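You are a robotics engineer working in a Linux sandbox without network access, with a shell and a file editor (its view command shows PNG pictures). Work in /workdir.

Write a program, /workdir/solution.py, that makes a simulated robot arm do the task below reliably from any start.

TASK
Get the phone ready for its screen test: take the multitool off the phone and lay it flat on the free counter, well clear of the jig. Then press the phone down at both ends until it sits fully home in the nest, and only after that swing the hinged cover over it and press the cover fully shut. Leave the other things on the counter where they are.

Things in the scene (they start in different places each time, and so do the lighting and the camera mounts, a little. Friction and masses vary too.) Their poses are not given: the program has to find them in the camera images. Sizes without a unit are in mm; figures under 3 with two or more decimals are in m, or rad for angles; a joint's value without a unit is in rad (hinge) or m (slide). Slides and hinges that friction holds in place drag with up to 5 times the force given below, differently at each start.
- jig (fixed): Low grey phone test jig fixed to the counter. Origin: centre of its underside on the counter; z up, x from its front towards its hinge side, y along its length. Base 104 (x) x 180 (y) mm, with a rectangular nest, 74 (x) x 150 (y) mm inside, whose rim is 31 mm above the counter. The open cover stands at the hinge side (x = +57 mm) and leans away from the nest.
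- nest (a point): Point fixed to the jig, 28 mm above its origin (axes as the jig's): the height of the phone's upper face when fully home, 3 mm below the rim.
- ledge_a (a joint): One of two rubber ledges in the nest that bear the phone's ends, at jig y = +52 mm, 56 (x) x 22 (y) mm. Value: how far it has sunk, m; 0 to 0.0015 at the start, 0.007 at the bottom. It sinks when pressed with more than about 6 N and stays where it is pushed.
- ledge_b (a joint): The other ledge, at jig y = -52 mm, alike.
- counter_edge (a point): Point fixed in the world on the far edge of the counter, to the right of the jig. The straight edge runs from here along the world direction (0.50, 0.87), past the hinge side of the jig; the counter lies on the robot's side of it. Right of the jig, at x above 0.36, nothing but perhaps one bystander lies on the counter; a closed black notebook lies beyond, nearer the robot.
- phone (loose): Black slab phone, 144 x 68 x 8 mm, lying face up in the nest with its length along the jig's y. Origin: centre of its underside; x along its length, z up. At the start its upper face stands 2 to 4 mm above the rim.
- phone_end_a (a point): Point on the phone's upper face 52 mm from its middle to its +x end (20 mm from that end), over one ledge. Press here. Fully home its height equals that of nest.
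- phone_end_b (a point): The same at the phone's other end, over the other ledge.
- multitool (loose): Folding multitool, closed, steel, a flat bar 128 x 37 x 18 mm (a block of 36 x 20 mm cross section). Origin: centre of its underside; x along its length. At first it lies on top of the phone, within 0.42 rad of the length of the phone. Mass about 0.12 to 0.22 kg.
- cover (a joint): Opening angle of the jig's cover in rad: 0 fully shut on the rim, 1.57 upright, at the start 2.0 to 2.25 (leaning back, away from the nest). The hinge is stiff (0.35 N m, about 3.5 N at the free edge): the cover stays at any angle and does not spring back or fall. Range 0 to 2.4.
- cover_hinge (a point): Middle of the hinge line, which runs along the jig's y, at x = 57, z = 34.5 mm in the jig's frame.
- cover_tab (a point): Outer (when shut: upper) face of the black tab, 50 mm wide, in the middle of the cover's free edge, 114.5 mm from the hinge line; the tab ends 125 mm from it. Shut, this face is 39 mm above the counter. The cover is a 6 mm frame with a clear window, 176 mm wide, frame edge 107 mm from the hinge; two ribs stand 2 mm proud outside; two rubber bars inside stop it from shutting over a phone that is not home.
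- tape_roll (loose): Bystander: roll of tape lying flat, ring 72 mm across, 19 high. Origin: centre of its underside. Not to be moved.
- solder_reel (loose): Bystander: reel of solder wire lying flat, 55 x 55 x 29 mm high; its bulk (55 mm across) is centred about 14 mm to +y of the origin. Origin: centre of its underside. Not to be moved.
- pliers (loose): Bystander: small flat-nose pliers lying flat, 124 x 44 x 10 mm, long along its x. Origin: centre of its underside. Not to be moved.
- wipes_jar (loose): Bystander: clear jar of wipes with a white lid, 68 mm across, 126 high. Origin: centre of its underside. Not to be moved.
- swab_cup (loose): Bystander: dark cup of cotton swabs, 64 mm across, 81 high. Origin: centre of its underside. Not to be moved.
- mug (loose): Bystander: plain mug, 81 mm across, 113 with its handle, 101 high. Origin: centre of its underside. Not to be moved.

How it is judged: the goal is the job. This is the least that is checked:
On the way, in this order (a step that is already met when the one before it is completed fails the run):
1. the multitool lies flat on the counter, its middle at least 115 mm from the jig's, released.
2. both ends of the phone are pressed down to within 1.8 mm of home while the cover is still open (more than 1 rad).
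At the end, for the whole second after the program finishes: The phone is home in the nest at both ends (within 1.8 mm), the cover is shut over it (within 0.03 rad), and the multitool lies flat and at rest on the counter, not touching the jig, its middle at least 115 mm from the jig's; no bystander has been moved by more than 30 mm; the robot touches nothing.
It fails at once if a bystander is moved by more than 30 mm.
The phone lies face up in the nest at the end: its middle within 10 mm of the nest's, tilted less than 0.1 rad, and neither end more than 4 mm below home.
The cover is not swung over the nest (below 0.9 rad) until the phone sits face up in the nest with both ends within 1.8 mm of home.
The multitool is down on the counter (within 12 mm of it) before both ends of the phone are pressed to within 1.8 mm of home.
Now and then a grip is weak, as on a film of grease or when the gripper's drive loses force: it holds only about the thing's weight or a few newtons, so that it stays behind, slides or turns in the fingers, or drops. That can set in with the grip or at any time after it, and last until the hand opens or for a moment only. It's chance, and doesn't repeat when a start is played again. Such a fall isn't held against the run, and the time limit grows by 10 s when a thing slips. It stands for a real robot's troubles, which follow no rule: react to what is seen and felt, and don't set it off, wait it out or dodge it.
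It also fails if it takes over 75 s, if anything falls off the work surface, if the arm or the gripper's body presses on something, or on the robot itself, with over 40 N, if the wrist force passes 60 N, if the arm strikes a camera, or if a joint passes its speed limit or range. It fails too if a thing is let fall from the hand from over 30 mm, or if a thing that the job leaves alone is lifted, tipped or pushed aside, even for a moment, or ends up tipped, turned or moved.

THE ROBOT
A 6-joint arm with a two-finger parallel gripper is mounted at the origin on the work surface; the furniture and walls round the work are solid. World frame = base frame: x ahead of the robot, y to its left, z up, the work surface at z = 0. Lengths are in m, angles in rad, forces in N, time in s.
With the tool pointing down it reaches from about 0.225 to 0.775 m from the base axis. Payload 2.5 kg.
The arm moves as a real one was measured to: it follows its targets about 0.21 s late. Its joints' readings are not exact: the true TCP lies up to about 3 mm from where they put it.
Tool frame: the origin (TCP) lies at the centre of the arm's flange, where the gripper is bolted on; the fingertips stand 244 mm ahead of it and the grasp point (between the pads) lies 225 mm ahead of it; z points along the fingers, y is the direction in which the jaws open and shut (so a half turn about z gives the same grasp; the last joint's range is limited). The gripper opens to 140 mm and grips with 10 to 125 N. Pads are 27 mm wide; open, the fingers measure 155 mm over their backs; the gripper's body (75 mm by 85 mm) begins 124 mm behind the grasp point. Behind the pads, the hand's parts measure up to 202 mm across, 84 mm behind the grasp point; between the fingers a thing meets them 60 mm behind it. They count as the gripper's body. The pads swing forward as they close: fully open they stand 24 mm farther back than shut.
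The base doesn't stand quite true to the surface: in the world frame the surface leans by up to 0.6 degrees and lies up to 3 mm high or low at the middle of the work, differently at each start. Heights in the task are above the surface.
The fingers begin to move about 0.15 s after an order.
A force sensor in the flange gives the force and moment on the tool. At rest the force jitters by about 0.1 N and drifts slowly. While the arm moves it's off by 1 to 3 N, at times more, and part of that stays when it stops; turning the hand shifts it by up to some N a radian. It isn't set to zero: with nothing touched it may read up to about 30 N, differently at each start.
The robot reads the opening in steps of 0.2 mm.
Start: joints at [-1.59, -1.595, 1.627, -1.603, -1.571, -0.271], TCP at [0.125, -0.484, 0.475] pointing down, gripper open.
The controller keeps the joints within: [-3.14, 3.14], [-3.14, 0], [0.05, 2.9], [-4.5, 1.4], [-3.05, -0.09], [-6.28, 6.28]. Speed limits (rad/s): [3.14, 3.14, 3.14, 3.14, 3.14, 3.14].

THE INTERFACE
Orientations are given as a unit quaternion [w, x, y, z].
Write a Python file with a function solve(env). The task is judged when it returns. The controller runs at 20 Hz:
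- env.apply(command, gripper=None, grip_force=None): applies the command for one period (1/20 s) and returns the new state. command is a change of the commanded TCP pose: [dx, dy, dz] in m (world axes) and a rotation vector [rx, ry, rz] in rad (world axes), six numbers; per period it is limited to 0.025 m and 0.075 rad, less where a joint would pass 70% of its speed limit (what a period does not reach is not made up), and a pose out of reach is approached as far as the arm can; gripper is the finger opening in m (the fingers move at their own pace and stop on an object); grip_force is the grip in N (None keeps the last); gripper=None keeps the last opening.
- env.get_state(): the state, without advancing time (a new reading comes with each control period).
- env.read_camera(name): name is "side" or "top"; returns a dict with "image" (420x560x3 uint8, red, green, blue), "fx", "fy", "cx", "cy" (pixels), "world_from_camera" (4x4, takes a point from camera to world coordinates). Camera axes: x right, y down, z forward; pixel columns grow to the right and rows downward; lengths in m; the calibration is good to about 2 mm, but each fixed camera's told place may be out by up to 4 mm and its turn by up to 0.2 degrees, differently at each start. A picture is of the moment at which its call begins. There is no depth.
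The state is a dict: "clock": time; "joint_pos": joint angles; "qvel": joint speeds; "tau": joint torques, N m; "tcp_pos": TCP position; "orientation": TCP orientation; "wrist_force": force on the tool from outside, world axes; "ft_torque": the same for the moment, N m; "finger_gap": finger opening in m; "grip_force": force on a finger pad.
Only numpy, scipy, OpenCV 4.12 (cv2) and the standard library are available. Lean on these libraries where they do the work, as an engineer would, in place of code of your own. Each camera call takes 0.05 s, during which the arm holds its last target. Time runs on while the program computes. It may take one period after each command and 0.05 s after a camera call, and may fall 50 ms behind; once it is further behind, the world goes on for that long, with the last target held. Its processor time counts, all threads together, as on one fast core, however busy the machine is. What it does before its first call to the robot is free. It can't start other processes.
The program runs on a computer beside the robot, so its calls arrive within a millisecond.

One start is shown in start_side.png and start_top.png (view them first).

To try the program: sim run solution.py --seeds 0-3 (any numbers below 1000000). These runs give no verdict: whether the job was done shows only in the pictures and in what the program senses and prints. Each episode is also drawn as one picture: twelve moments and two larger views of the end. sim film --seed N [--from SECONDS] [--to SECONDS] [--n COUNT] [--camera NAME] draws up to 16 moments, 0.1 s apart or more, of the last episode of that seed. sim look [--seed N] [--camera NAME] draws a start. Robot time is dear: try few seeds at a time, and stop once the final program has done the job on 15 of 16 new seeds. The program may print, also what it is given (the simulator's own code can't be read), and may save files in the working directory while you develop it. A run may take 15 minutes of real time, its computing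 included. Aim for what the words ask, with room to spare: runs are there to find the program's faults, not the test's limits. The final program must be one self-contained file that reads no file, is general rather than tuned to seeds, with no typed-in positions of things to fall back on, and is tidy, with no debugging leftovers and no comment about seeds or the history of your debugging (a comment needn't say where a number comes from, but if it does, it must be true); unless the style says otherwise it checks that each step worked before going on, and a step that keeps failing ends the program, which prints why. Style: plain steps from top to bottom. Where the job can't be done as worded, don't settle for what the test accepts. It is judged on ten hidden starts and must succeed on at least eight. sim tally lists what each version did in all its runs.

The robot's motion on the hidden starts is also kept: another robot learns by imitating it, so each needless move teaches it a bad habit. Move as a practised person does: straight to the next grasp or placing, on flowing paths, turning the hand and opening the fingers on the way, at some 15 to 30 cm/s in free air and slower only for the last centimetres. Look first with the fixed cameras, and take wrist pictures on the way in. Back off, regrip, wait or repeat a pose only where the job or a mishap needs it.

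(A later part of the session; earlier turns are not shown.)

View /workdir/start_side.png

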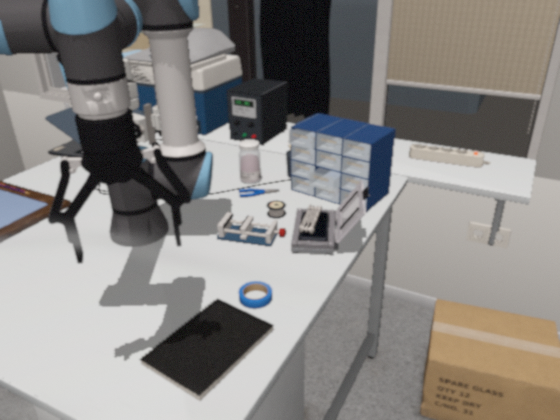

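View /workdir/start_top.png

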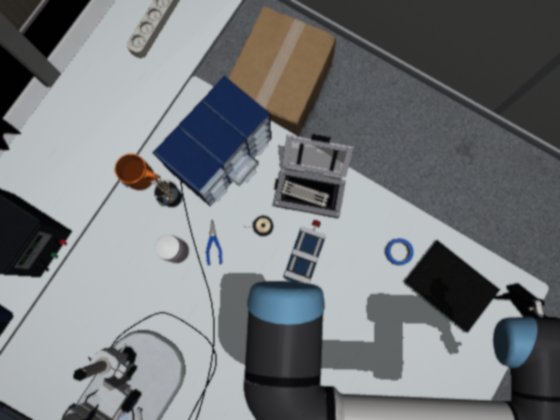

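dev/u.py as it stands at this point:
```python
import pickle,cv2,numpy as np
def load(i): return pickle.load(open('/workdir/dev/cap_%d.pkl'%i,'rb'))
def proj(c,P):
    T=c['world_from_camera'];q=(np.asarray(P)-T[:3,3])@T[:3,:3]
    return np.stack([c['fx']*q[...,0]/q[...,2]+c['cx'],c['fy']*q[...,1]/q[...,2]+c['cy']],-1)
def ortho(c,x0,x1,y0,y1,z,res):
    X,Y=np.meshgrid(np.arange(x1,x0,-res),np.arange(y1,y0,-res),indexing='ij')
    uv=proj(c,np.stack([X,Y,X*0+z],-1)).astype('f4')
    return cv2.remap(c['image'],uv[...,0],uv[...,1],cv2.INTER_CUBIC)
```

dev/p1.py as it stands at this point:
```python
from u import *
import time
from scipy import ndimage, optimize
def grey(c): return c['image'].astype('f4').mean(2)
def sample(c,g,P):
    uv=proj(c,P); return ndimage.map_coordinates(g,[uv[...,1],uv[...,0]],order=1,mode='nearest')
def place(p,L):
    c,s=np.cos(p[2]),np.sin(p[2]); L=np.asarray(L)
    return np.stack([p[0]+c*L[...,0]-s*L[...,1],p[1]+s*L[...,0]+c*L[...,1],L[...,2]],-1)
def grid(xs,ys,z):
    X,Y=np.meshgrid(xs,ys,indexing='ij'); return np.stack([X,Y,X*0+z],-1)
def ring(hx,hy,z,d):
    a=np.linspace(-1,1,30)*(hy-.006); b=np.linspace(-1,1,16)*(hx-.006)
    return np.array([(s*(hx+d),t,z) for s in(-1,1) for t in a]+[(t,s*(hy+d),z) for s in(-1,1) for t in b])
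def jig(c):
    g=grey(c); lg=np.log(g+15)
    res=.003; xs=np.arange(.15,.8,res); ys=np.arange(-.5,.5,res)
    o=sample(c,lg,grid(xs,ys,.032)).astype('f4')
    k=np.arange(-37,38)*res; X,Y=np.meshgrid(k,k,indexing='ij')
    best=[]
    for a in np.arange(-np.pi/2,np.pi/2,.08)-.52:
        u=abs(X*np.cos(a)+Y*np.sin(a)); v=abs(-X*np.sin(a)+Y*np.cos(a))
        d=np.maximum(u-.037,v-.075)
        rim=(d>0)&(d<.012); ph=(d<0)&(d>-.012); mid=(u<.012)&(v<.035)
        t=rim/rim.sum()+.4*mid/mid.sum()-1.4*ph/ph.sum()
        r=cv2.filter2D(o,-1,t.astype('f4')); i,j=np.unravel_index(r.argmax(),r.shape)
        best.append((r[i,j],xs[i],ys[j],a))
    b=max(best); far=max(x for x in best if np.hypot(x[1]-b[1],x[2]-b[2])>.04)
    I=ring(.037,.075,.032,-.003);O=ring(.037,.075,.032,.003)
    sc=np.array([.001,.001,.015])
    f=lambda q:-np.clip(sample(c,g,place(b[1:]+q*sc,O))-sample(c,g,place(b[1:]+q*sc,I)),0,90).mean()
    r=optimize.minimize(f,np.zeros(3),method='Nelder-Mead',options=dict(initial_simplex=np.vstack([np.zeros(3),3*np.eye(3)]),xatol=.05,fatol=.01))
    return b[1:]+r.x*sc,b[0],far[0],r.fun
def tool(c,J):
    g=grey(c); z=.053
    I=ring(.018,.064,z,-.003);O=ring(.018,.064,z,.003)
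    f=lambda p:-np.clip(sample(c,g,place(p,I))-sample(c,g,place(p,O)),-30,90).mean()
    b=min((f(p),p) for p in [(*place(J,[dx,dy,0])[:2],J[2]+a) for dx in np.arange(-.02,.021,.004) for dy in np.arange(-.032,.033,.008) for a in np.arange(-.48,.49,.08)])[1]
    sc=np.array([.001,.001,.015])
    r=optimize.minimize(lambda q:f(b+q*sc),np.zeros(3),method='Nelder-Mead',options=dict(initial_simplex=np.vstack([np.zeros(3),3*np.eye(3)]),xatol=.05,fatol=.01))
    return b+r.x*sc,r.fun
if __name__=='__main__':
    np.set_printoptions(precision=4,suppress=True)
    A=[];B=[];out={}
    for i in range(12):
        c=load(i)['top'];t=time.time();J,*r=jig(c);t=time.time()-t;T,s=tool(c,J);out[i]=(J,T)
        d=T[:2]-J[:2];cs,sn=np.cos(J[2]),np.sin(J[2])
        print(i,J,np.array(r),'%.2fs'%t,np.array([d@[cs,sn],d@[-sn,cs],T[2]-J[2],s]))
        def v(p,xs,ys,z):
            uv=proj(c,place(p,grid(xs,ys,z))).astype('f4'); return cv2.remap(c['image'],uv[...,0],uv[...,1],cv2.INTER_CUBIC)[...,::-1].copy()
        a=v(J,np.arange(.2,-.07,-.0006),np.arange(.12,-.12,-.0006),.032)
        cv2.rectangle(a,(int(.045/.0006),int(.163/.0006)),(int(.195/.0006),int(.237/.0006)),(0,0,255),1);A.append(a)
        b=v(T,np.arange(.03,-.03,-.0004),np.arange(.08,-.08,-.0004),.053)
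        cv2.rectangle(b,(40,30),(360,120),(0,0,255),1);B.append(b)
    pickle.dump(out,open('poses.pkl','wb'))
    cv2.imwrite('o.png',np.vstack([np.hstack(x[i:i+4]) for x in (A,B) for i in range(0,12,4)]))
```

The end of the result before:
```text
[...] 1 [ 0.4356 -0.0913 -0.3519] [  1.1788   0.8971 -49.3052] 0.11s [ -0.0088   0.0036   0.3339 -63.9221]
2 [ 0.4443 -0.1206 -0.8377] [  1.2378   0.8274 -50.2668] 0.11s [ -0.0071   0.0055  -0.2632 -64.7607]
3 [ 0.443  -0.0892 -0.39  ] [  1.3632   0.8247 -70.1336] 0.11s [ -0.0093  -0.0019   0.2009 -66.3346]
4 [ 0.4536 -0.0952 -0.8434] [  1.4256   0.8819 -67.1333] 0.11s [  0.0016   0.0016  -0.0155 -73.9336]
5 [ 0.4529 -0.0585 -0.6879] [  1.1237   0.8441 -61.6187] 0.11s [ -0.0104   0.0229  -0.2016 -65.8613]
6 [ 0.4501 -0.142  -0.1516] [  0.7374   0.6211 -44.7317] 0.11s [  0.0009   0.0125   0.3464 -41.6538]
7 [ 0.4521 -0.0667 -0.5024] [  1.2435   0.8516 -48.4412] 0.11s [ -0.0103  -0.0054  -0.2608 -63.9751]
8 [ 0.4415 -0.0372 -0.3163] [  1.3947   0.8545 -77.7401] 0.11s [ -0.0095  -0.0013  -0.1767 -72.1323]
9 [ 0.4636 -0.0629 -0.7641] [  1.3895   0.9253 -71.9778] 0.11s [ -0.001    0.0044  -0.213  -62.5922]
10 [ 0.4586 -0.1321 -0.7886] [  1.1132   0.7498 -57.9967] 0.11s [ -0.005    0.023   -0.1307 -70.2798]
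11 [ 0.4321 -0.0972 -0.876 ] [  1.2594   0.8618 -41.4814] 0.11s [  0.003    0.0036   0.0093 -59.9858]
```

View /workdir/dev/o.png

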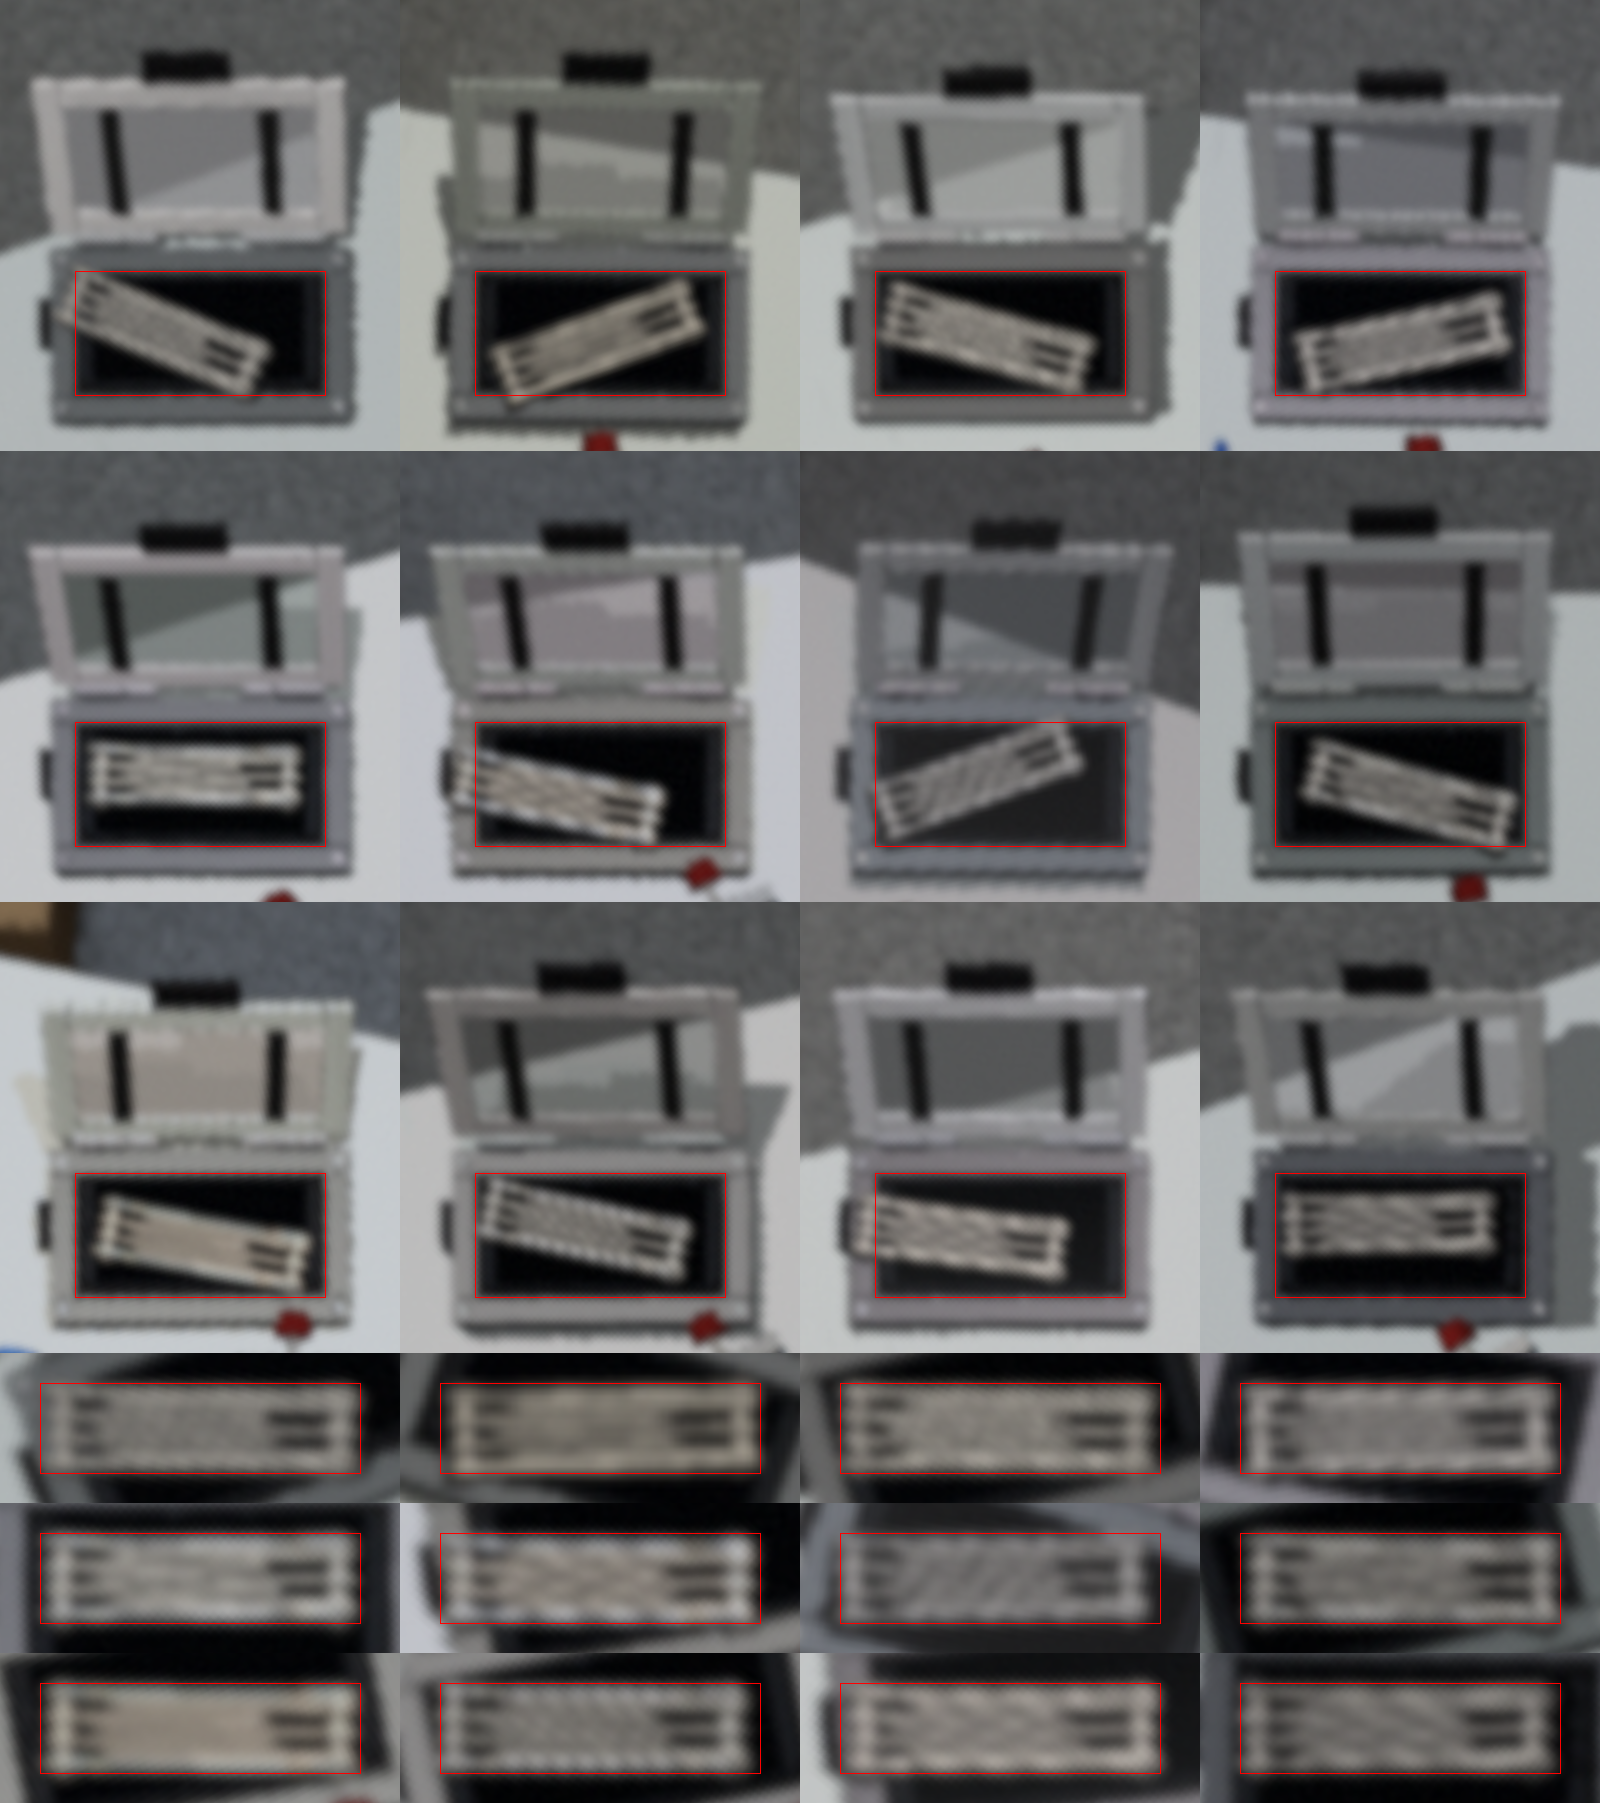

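```bash
cd /workdir/dev; cat > p2.py <<'E'
from p1 import *
np.set_printoptions(precision=4,suppress=True,linewidth=200)
P=pickle.load(open('poses.pkl','rb'))
acc=0
for i in range(12):
    d=load(i);c=d['top'];J,T=P[i]
    o=sample(c,grey(c),place(T,grid(np.arange(.025,-.0251,-.001),np.arange(.07,-.0701,-.001),.053)))
    acc=acc+o/o[15:35,50:90].mean()/12
    # knob triangulation
    rays=[]
    for n in('top','side'):
        c=d[n];im=c['image'].astype('f4');u,v=proj(c,[.37,-.07,.03]).astype(int)
        w=np.clip(im[...,0]-(im[...,1]+im[...,2])/2-25,0,None)[v-12:v+12,u-12:u+12]
        cy,cx=ndimage.center_of_mass(w);W=c['world_from_camera']
        r=W[:3,:3]@[(u-12+cx-c['cx'])/c['fx'],(v-12+cy-c['cy'])/c['fy'],1];rays.append((W[:3,3],r))
    t=np.linalg.lstsq(np.c_[rays[0][1],-rays[1][1]],rays[1][0]-rays[0][0],rcond=None)[0]
    print(i,rays[0][0]+t[0]*rays[0][1],rays[1][0]+t[1]*rays[1][1])
cv2.imwrite('o.png',cv2.resize(np.clip(acc*180,0,255).astype('u1'),None,fx=10,fy=10,interpolation=cv2.INTER_NEAREST))
print(acc[:,30].round(2));print(acc[:,110].round(2));print(acc[:,70].round(2));print(acc[20].round(2));print(acc[16].round(2))
E
python3 p2.py
```

View /workdir/dev/o.png

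```text
0 [ 0.3785 -0.0726  0.0285] [ 0.3736 -0.0728  0.0278]
1 [ 0.3744 -0.0692  0.0201] [ 0.378  -0.069   0.0205]
2 [ 0.3789 -0.0709  0.0282] [ 0.3746 -0.0712  0.0275]
3 [ 0.3759 -0.0766  0.0218] [ 0.3768 -0.0766  0.022 ]
4 [ 0.3709 -0.0721  0.0278] [ 0.3728 -0.072   0.028 ]
5 [ 0.3737 -0.0725  0.0309] [ 0.3722 -0.0726  0.0306]
6 [ 0.3772 -0.0745  0.0306] [ 0.378  -0.0745  0.0307]
7 [ 0.3778 -0.0731  0.0295] [ 0.3715 -0.0734  0.0287]
8 [ 0.3747 -0.0743  0.0263] [ 0.3751 -0.0742  0.0263]
9 [ 0.3806 -0.0707  0.0324] [ 0.3711 -0.0714  0.031 ]
10 [ 0.3753 -0.0712  0.0324] [ 0.3728 -0.0714  0.032 ]
11 [ 0.37   -0.0724  0.0301] [ 0.3742 -0.0722  0.0307]
[0.23 0.21 0.19 0.2  0.23 0.29 0.38 0.49 0.6  0.71 0.78 0.82 0.83 0.8  0.76 0.72 0.71 0.73 0.77 0.83 0.88 0.91 0.91 0.91 0.89 0.88 0.87 0.87 0.87 0.87 0.85 0.82 0.79 0.77 0.76 0.78 0.83 0.88 0.91
 0.91 0.88 0.81 0.7  0.59 0.47 0.38 0.3  0.27 0.26 0.26 0.27]
[0.17 0.16 0.16 0.18 0.22 0.28 0.37 0.48 0.6  0.71 0.81 0.88 0.94 0.97 0.97 0.95 0.9  0.83 0.74 0.64 0.56 0.52 0.54 0.59 0.64 0.68 0.7  0.67 0.63 0.58 0.56 0.59 0.66 0.77 0.89 1.   1.07 1.11 1.1
 1.06 0.98 0.86 0.73 0.6  0.49 0.4  0.34 0.33 0.33 0.35 0.38]
[0.09 0.08 0.09 0.12 0.17 0.25 0.35 0.48 0.62 0.75 0.87 0.96 1.03 1.05 1.06 1.06 1.04 1.02 1.   0.98 0.98 0.98 0.98 0.98 0.97 0.97 0.97 0.97 0.97 0.97 0.98 1.   1.02 1.04 1.07 1.1  1.12 1.12 1.1
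 1.06 0.98 0.87 0.73 0.59 0.45 0.33 0.23 0.17 0.14 0.12 0.13]
[0.55 0.49 0.46 0.45 0.47 0.52 0.58 0.65 0.74 0.83 0.91 0.98 1.04 1.07 1.09 1.08 1.05 1.01 0.96 0.9  0.86 0.83 0.81 0.8  0.81 0.81 0.83 0.84 0.85 0.86 0.88 0.89 0.91 0.92 0.94 0.96 0.97 0.98 0.98
 0.99 0.99 0.99 0.99 0.99 0.99 0.99 0.99 0.99 1.   1.   1.   1.   1.   1.   1.   1.   1.   0.99 0.99 0.98 0.98 0.98 0.98 0.98 0.98 0.99 0.99 0.98 0.98 0.98 0.98 0.98 0.98 0.99 0.99 0.99 0.99 1.
 1.   1.   1.   1.   1.01 1.01 1.01 1.01 1.01 1.01 1.   0.99 0.97 0.95 0.92 0.88 0.84 0.8  0.76 0.71 0.67 0.63 0.61 0.59 0.58 0.58 0.58 0.58 0.56 0.56 0.57 0.56 0.56 0.57 0.58 0.58 0.58 0.6  0.62
 0.65 0.68 0.74 0.8  0.86 0.93 0.97 1.   1.   0.96 0.9  0.82 0.72 0.62 0.52 0.42 0.34 0.28 0.23 0.2  0.19 0.19 0.21 0.23]
[0.54 0.49 0.46 0.45 0.46 0.49 0.54 0.6  0.67 0.75 0.83 0.9  0.96 1.01 1.02 1.01 0.98 0.92 0.86 0.79 0.73 0.67 0.65 0.63 0.62 0.62 0.63 0.64 0.66 0.68 0.71 0.75 0.79 0.83 0.87 0.91 0.94 0.97 0.99
 1.01 1.03 1.04 1.05 1.05 1.05 1.05 1.05 1.05 1.05 1.06 1.06 1.06 1.06 1.06 1.06 1.05 1.05 1.05 1.04 1.04 1.03 1.03 1.03 1.03 1.03 1.03 1.03 1.03 1.03 1.03 1.04 1.04 1.04 1.05 1.06 1.06 1.06 1.07
 1.07 1.07 1.07 1.07 1.07 1.07 1.07 1.07 1.07 1.07 1.06 1.06 1.06 1.05 1.04 1.03 1.02 1.01 1.   0.99 0.98 0.97 0.97 0.96 0.96 0.95 0.94 0.93 0.92 0.91 0.9  0.9  0.9  0.9  0.9  0.91 0.91 0.92 0.92
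 0.94 0.96 0.98 1.   1.04 1.07 1.09 1.1  1.1  1.06 1.01 0.95 0.87 0.77 0.67 0.57 0.47 0.39 0.32 0.27 0.24 0.24 0.25 0.27]
```

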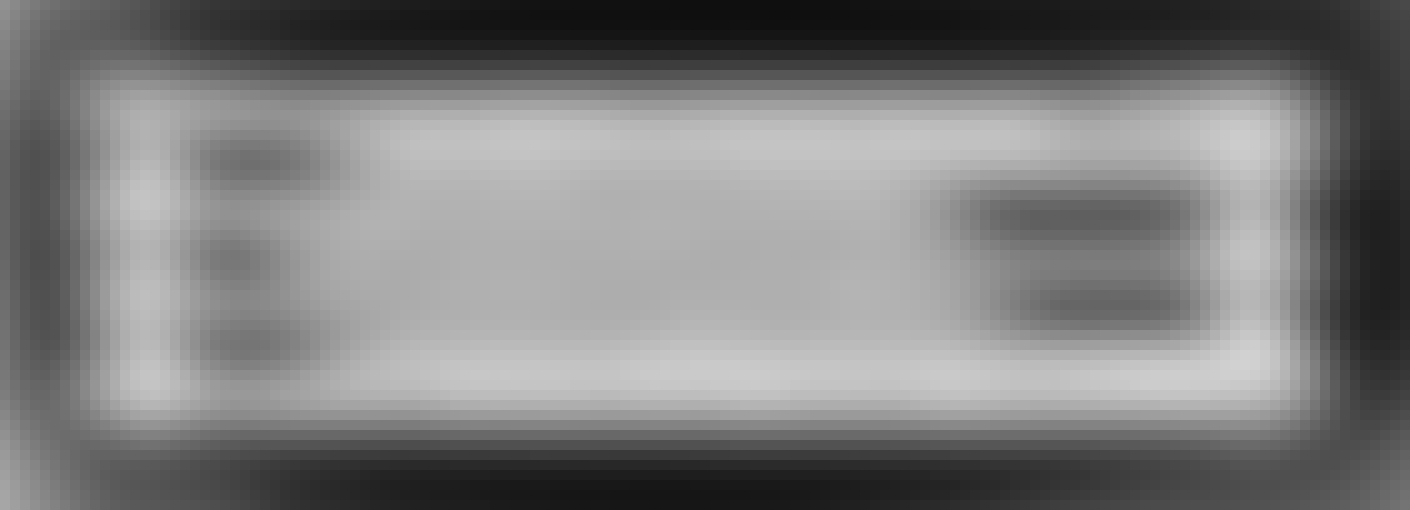

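```bash
cd /workdir; cat > dev/vis.py <<'E'
import cv2
import numpy as np
from scipy import interpolate, ndimage, optimize
from scipy.spatial.transform import Rotation

DT = 0.05
TIP = 0.244                                 # flange to shut fingertips
EDGE_NORMAL = np.array([0.87, -0.50])       # across the counter's far edge, outwards

RIM_Z, HOME_Z, PHONE_Z, SHUT_Z = 0.031, 0.028, 0.034, 0.039
NEST, BASE = (0.037, 0.075), (0.052, 0.090)  # half sizes
HINGE_X, HINGE_Z = 0.057, 0.0345
TAB_END, TAB_FACE = 0.125, 0.0045           # from the hinge, along and across the cover
LEDGE_Y = 0.052
TOOL, TOOL_H = (0.018, 0.064), 0.019        # half width and length; height


class Failure(Exception):
    """A step that cannot be completed; the message says why."""


# ---------------------------------------------------------------- geometry
# A pose is (x, y, yaw). The yaw of the multitool points across its width and
# that of the hand along its jaws, so the two are equal in a grasp.

def to_world(pose, local):
    local = np.asarray(local, float)
    c, s = np.cos(pose[2]), np.sin(pose[2])
    x, y, z = local[..., 0], local[..., 1], local[..., 2]
    return np.stack([pose[0] + c * x - s * y, pose[1] + s * x + c * y, z], -1)


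def to_local(pose, point):
    c, s = np.cos(pose[2]), np.sin(pose[2])
    x, y = point[..., 0] - pose[0], point[..., 1] - pose[1]
    return c * x + s * y, c * y - s * x


def half_turn(angle):
    """The angle brought within a quarter turn of zero, by half turns."""
    return (angle + np.pi / 2) % np.pi - np.pi / 2


def grid(xs, ys, z):
    x, y = np.meshgrid(xs, ys, indexing="ij")
    return np.stack([x, y, np.full_like(x, z)], -1)


def outline(half, z, grow):
    """Points along the four sides of a rectangle, moved outwards by `grow`."""
    hx, hy = half
    along_y = np.arange(0.006 - hy, hy - 0.005, 0.004)
    along_x = np.arange(0.006 - hx, hx - 0.005, 0.004)
    return np.array([(s * (hx + grow), t, z) for s in (-1, 1) for t in along_y]
                    + [(t, s * (hy + grow), z) for s in (-1, 1) for t in along_x])


def on_cover(angle, along, y, out):
    """Jig-frame point that lies `along` the cover from the hinge and `out` of its outer side."""
    c, s = np.cos(angle), np.sin(angle)
    return np.stack(np.broadcast_arrays(
        HINGE_X - along * c + out * s, y, HINGE_Z + along * s + out * c), -1)


# -------------------------------------------------------------- perception

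class View:
    """One picture, which can be read at world points."""

    def __init__(self, env, name):
        self.cam = env.read_camera(name)
        self.rgb = self.cam["image"].astype(np.float32)
        self.luma = self.rgb.mean(2)

    def _read(self, image, points):
        cam, frame = self.cam, self.cam["world_from_camera"]
        p = (points - frame[:3, 3]) @ frame[:3, :3]
        rows = cam["fy"] * p[..., 1] / p[..., 2] + cam["cy"]
        cols = cam["fx"] * p[..., 0] / p[..., 2] + cam["cx"]
        return ndimage.map_coordinates(image, [rows, cols], order=1, mode="nearest")

    def grey(self, points):
        return self._read(self.luma, points)

    def colour(self, points):
        return np.stack([self._read(self.rgb[..., k], points) for k in range(3)], -1)


CELL = 0.003
MAP_X, MAP_Y = np.arange(0.10, 0.75, CELL), np.arange(-0.50, 0.40, CELL)


def kernel_axes(yaw, reach):
    """Distances from the two axes of a turned frame, for the cells of a filter kernel."""
    steps = np.arange(-round(reach / CELL), round(reach / CELL) + 1) * CELL
    u, v = to_local((0, 0, yaw), grid(steps, steps, 0))
    return abs(u), abs(v)


def refine(score, pose):
    """The pose near `pose` with the best score, and that score."""
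    unit = np.array([0.001, 0.001, 0.015])
    simplex = np.vstack([np.zeros(3), 3 * np.eye(3)])
    fit = optimize.minimize(lambda q: -score(pose + q * unit), np.zeros(3), method="Nelder-Mead",
                            options=dict(initial_simplex=simplex, xatol=0.1, fatol=0.05))
    return pose + fit.x * unit, -fit.fun


def find_cover(view, jig):
    """The open cover's angle and the contrast of its black tab there."""
    angles = np.arange(1.85, 2.4, 0.01)[:, None, None]
    ys = np.linspace(-0.018, 0.018, 7)

    def shade(radii):
        points = on_cover(angles, np.array(radii)[:, None], ys, 0.0)
        return view.grey(to_world(jig, points)).mean((1, 2))

    contrast = np.minimum(shade([0.098, 0.102]), shade([0.132, 0.136])) - shade([0.111, 0.116, 0.121])
    return angles.ravel()[contrast.argmax()], contrast.max()


def find_jig(view):
    """The jig's pose and the cover's angle: a dark nest in a lighter rim, with a black tab behind it."""
    plan = np.log(view.grey(grid(MAP_X, MAP_Y, RIM_Z)) + 15)
    outwards = np.arctan2(EDGE_NORMAL[1], EDGE_NORMAL[0])
    yaws = outwards + np.arange(-1.2, 1.21, 0.08)
    scores = []
    for yaw in yaws:
        u, v = kernel_axes(yaw, 0.105)
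        beyond = np.maximum(u - NEST[0], v - NEST[1])
        rim, phone, middle = abs(beyond - 0.006) < 0.006, abs(beyond + 0.006) < 0.006, (u < 0.012) & (v < 0.035)
        kernel = rim / rim.sum() + 0.4 * middle / middle.sum() - 1.4 * phone / phone.sum()
        scores.append(cv2.filter2D(plan, -1, kernel.astype(np.float32)))
    scores = np.array(scores)

    inner, outer = outline(NEST, RIM_Z, -0.003), outline(NEST, RIM_Z, 0.003)

    def border(pose):
        step = view.grey(to_world(pose, outer)) - view.grey(to_world(pose, inner))
        return np.clip(step, 0, 90).mean()

    for _ in range(6):
        k, i, j = np.unravel_index(scores.argmax(), scores.shape)
        jig, edge = refine(border, np.array([MAP_X[i], MAP_Y[j], yaws[k]]))
        angle, tab = find_cover(view, jig)
        if edge > 20 and tab > 15:
            return jig, angle
        scores[:, max(i - 10, 0):i + 10, max(j - 10, 0):j + 10] = -np.inf
    raise Failure("the jig with its open cover is not to be seen")


def find_tool_on_phone(view, jig):
    """The pose of the multitool as a bright bar on the dark phone, and the contrast of its outline."""
    inner, outer = (outline(TOOL, PHONE_Z + TOOL_H, grow) for grow in (-0.003, 0.003))

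    def border(pose):
        step = view.grey(to_world(pose, inner)) - view.grey(to_world(pose, outer))
        return np.clip(step, -30, 90).mean(-1)

    places = to_world(jig, grid(np.arange(-0.024, 0.025, 0.003), np.arange(-0.04, 0.041, 0.005), 0))
    x, y = places[..., 0].reshape(-1, 1), places[..., 1].reshape(-1, 1)
    yaws = jig[2] + np.arange(-0.56, 0.57, 0.07)
    scores = np.array([border((x, y, yaw)) for yaw in yaws])
    k, i = np.unravel_index(scores.argmax(), scores.shape)
    return refine(border, np.array([x[i, 0], y[i, 0], yaws[k]]))
E
sed -i 's/    return np.stack(\[pose\[0\] + c \* x - s \* y, pose\[1\] + s \* x + c \* y, z\], -1)/    return np.stack(np.broadcast_arrays(pose[0] + c * x - s * y, pose[1] + s * x + c * y, z), -1)/' dev/vis.py
cat >> dev/vis.py <<'E'


def find_free_spot(view, jig, tool):
    """A pose for the multitool on bare counter to the right of the jig, with room for the fingers."""
    cells = grid(MAP_X, MAP_Y, 0.008)
    rgb = view.colour(cells)
    grey = rgb.mean(2)
    low, high = np.percentile(grey, [75, 95])
    rgb = rgb / np.median(rgb[(grey >= low) & (grey <= high)], axis=0)     # 1 = bare, lit counter
    grey = rgb.mean(2)
    thin = cv2.morphologyEx(grey, cv2.MORPH_BLACKHAT, np.ones((9, 9), np.uint8)) > 0.15
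    u, v = to_local(jig, cells)
    taken = thin | (np.ptp(rgb, axis=2) > 0.2) | ((abs(u) < BASE[0]) & (abs(v) < BASE[1]))
    taken |= (cells[..., :2] - jig[:2]) @ EDGE_NORMAL > 0.02               # towards the counter's edge
    away = np.hypot(u, v)
    allowed = (away > 0.17) & (v < 0) & (np.hypot(cells[..., 0], cells[..., 1]) > 0.27)

    for darkest in (0.8, 0.35):             # shadows count as free only if there is no room without them
        room = ndimage.distance_transform_edt(~taken & (grey > darkest)).astype(np.float32) * CELL
        options = []
        for yaw in tool[2] + np.arange(-1.5, 1.51, 0.15):
            a, b = kernel_axes(yaw, 0.07)
            footprint = ((a < TOOL[0]) & (b < TOOL[1])) | ((a < 0.04) & (b < 0.014))
            clear = cv2.erode(room, footprint.astype(np.uint8))
            turning = abs(yaw - tool[2]) + abs(half_turn(jig[2] + np.pi / 2 - yaw))
            merit = np.minimum(clear, 0.045) - 0.15 * away - 0.008 * turning
            merit[~allowed | (clear < 0.022)] = -np.inf
            i, j = np.unravel_index(merit.argmax(), merit.shape)
            options.append((merit[i, j], MAP_X[i], MAP_Y[j], yaw))
        best = max(options)
        if np.isfinite(best[0]):
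            return np.array(best[1:])
    raise Failure("there is no free counter for the multitool")
E
cd dev; cat > t1.py <<'E'
from vis import *
from u import load,ortho
import time,sys
class E:
    def __init__(s,i): s.d=load(i)
    def read_camera(s,n): return s.d[n]
np.set_printoptions(precision=4,suppress=True)
A=[]
for i in range(12):
    t=time.process_time();v=View(E(i),'top');J,a=find_jig(v);t1=time.process_time();T,s=find_tool_on_phone(v,J);t2=time.process_time();S=find_free_spot(v,J,T);t3=time.process_time()
    print(i,J,round(a,2),round(find_cover(v,J)[1]),T,round(s),S,np.diff([t,t1,t2,t3]))
    o=ortho(v.cam,.12,.65,-.45,.05,.008,.001)[...,::-1].copy()
    for p in to_world(S,outline(TOOL,0,0)): cv2.circle(o,(int((.05-p[1])*1000),int((.65-p[0])*1000)),1,(0,0,255))
    A.append(o)
cv2.imwrite('o.png',np.vstack([np.hstack(A[i:i+4]) for i in range(0,12,4)]))
E
python3 t1.py
```

View /workdir/dev/o.png

```text
0 [ 0.4534 -0.1263 -0.8957] 2.25 67 [ 0.4677 -0.1106 -1.2785] 64 [ 0.295  -0.194  -2.0285] [0.0979 0.0284 0.0667]
1 [ 0.4356 -0.0913 -0.3502] 2.26 70 [ 0.4284 -0.085  -0.0087] 68 [ 0.25   -0.182  -0.0087] [0.0863 0.0269 0.0644]
2 [ 0.4445 -0.1206 -0.8391] 2.14 70 [ 0.4441 -0.1114 -1.1035] 71 [ 0.283  -0.191  -2.1535] [0.0853 0.0279 0.0646]
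3 [ 0.4432 -0.0892 -0.3849] 2.11 61 [ 0.4337 -0.0875 -0.1903] 72 [ 0.286  -0.185   1.0097] [0.0836 0.0268 0.0646]
4 [ 0.4538 -0.0953 -0.846 ] 2.12 65 [ 0.4558 -0.0954 -0.8576] 80 [ 0.28   -0.17   -2.0576] [0.0865 0.0276 0.0662]
5 [ 0.4531 -0.0584 -0.6912] 2.13 63 [ 0.4595 -0.0342 -0.8913] 69 [ 0.283  -0.173  -1.7913] [0.0858 0.0278 0.0662]
6 [ 0.4503 -0.1421 -0.151 ] 2.13 43 [ 0.4528 -0.1294  0.196 ] 46 [ 0.277 -0.173  1.396] [0.0882 0.0278 0.0696]
7 [ 0.4523 -0.0668 -0.5017] 2.22 58 [ 0.4401 -0.0669 -0.7597] 68 [ 0.286  -0.176  -1.8097] [0.088  0.0276 0.0654]
8 [ 0.4415 -0.0373 -0.3161] 2.07 65 [ 0.432  -0.0354 -0.4935] 77 [ 0.274  -0.194  -0.9435] [0.0847 0.0271 0.0663]
9 [ 0.4639 -0.0629 -0.7636] 2.19 63 [ 0.4662 -0.0588 -0.9747] 71 [ 0.295  -0.173  -1.7247] [0.085  0.0268 0.0654]
10 [ 0.459  -0.132  -0.7882] 2.17 76 [ 0.4711 -0.1126 -0.9216] 74 [ 0.289  -0.194  -2.1216] [0.0843 0.026  0.0641]
11 [ 0.4324 -0.0972 -0.8767] 2.17 69 [ 0.4367 -0.0972 -0.8666] 67 [ 0.244  -0.197  -1.9166] [0.084  0.0269 0.0654]
```

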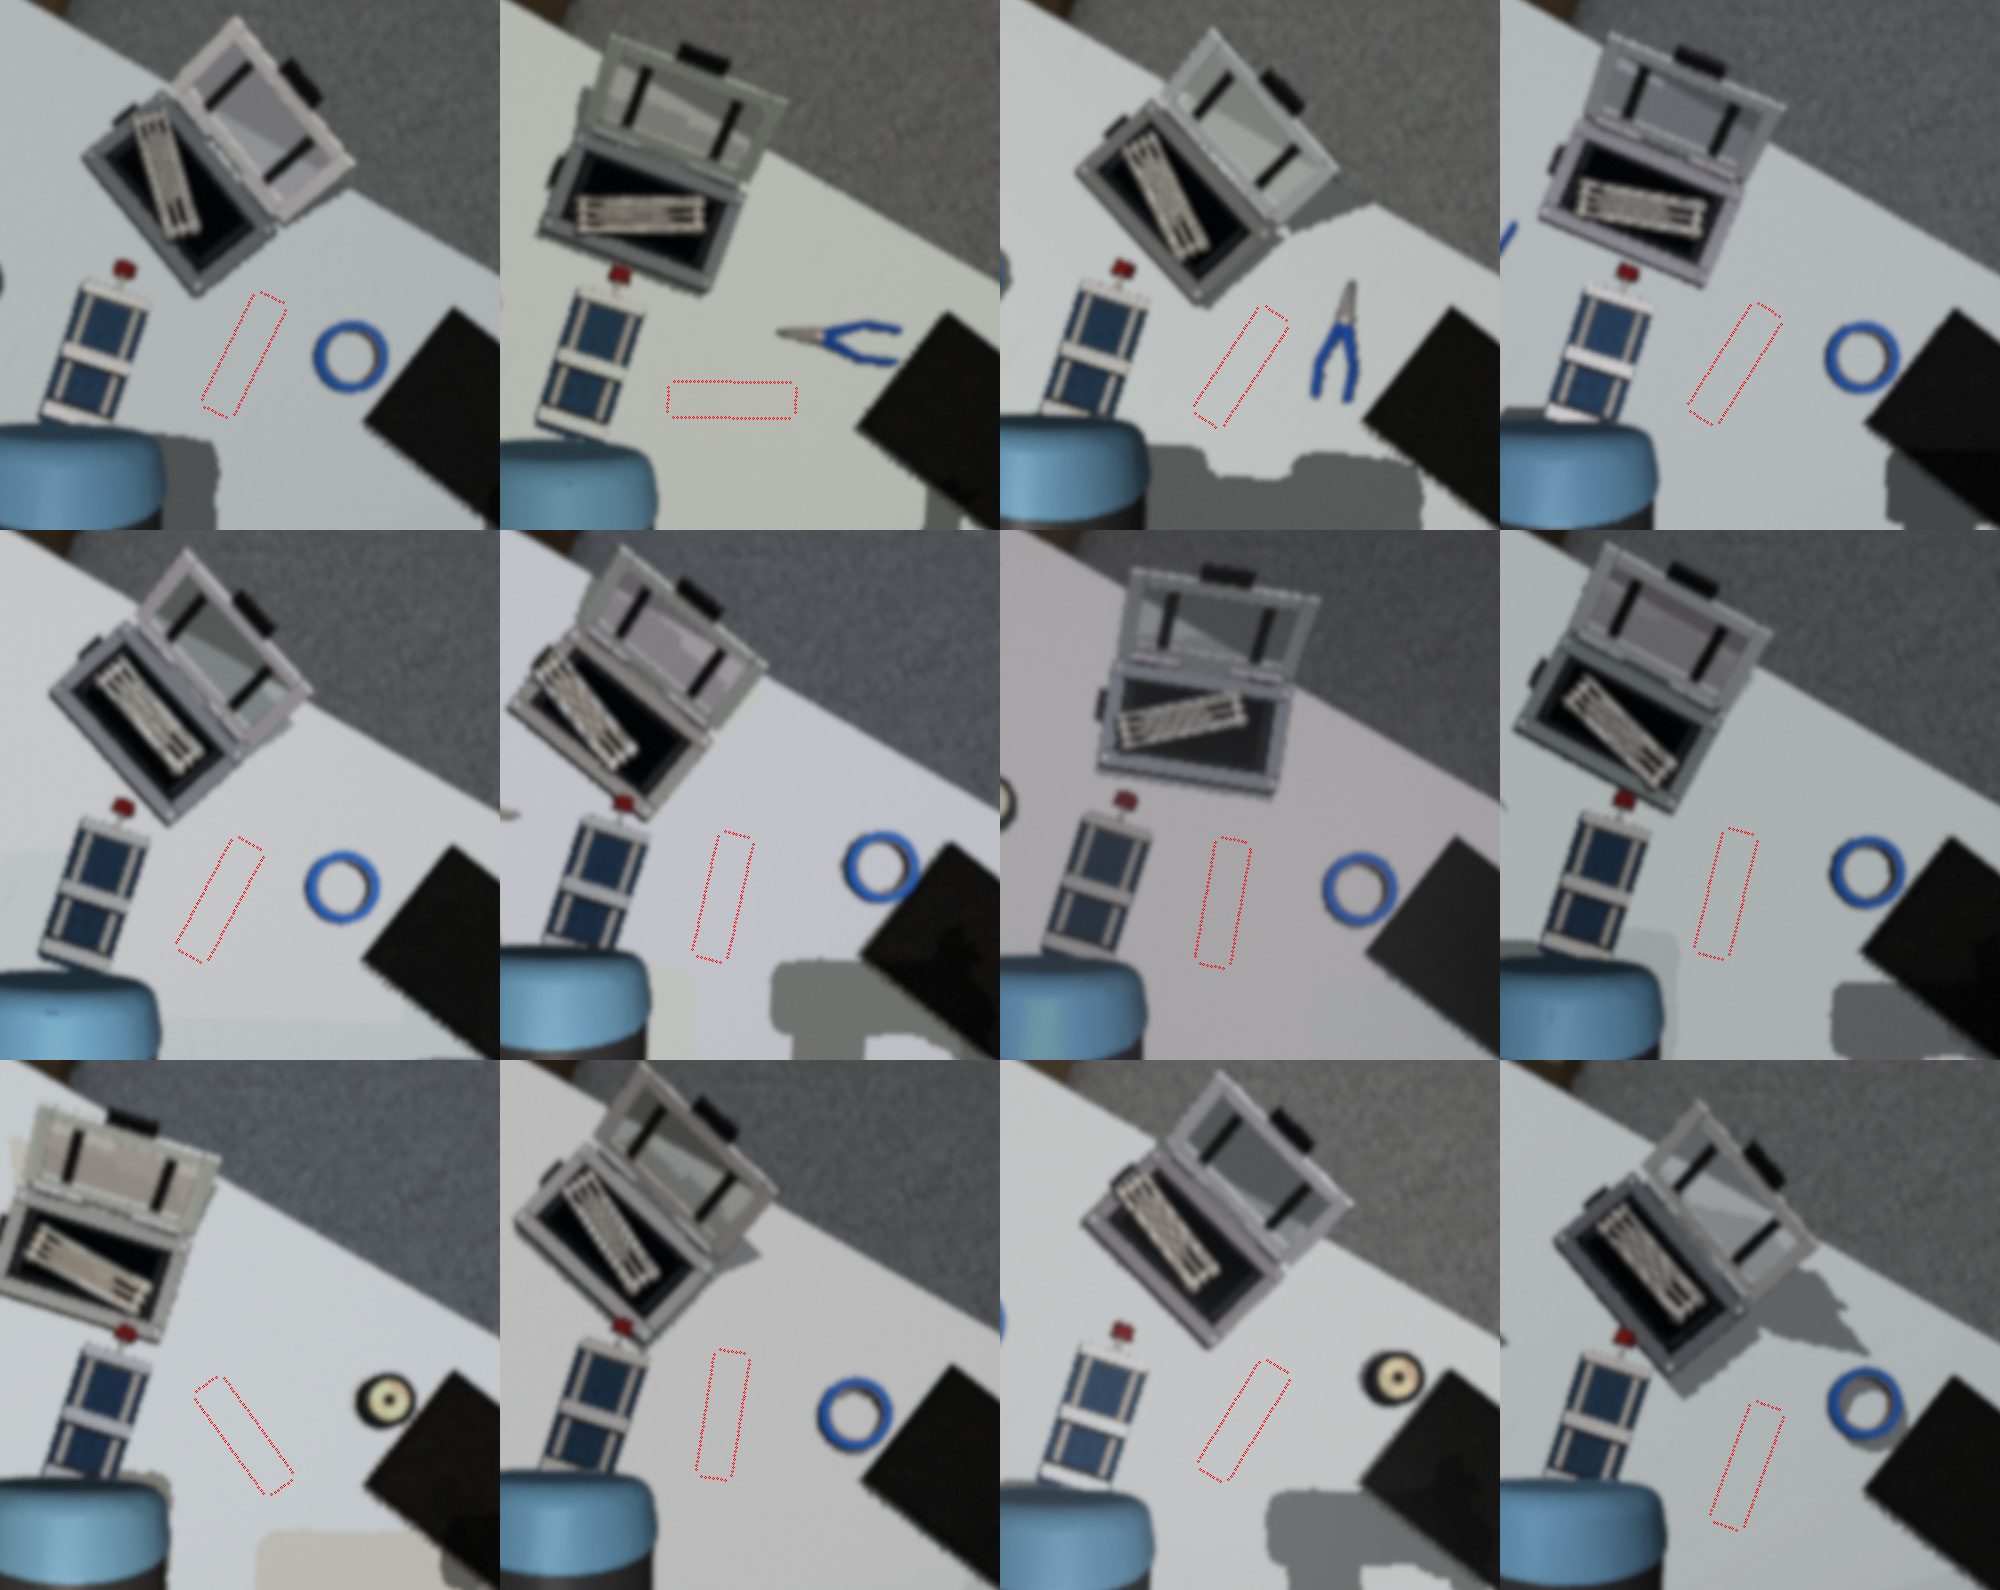

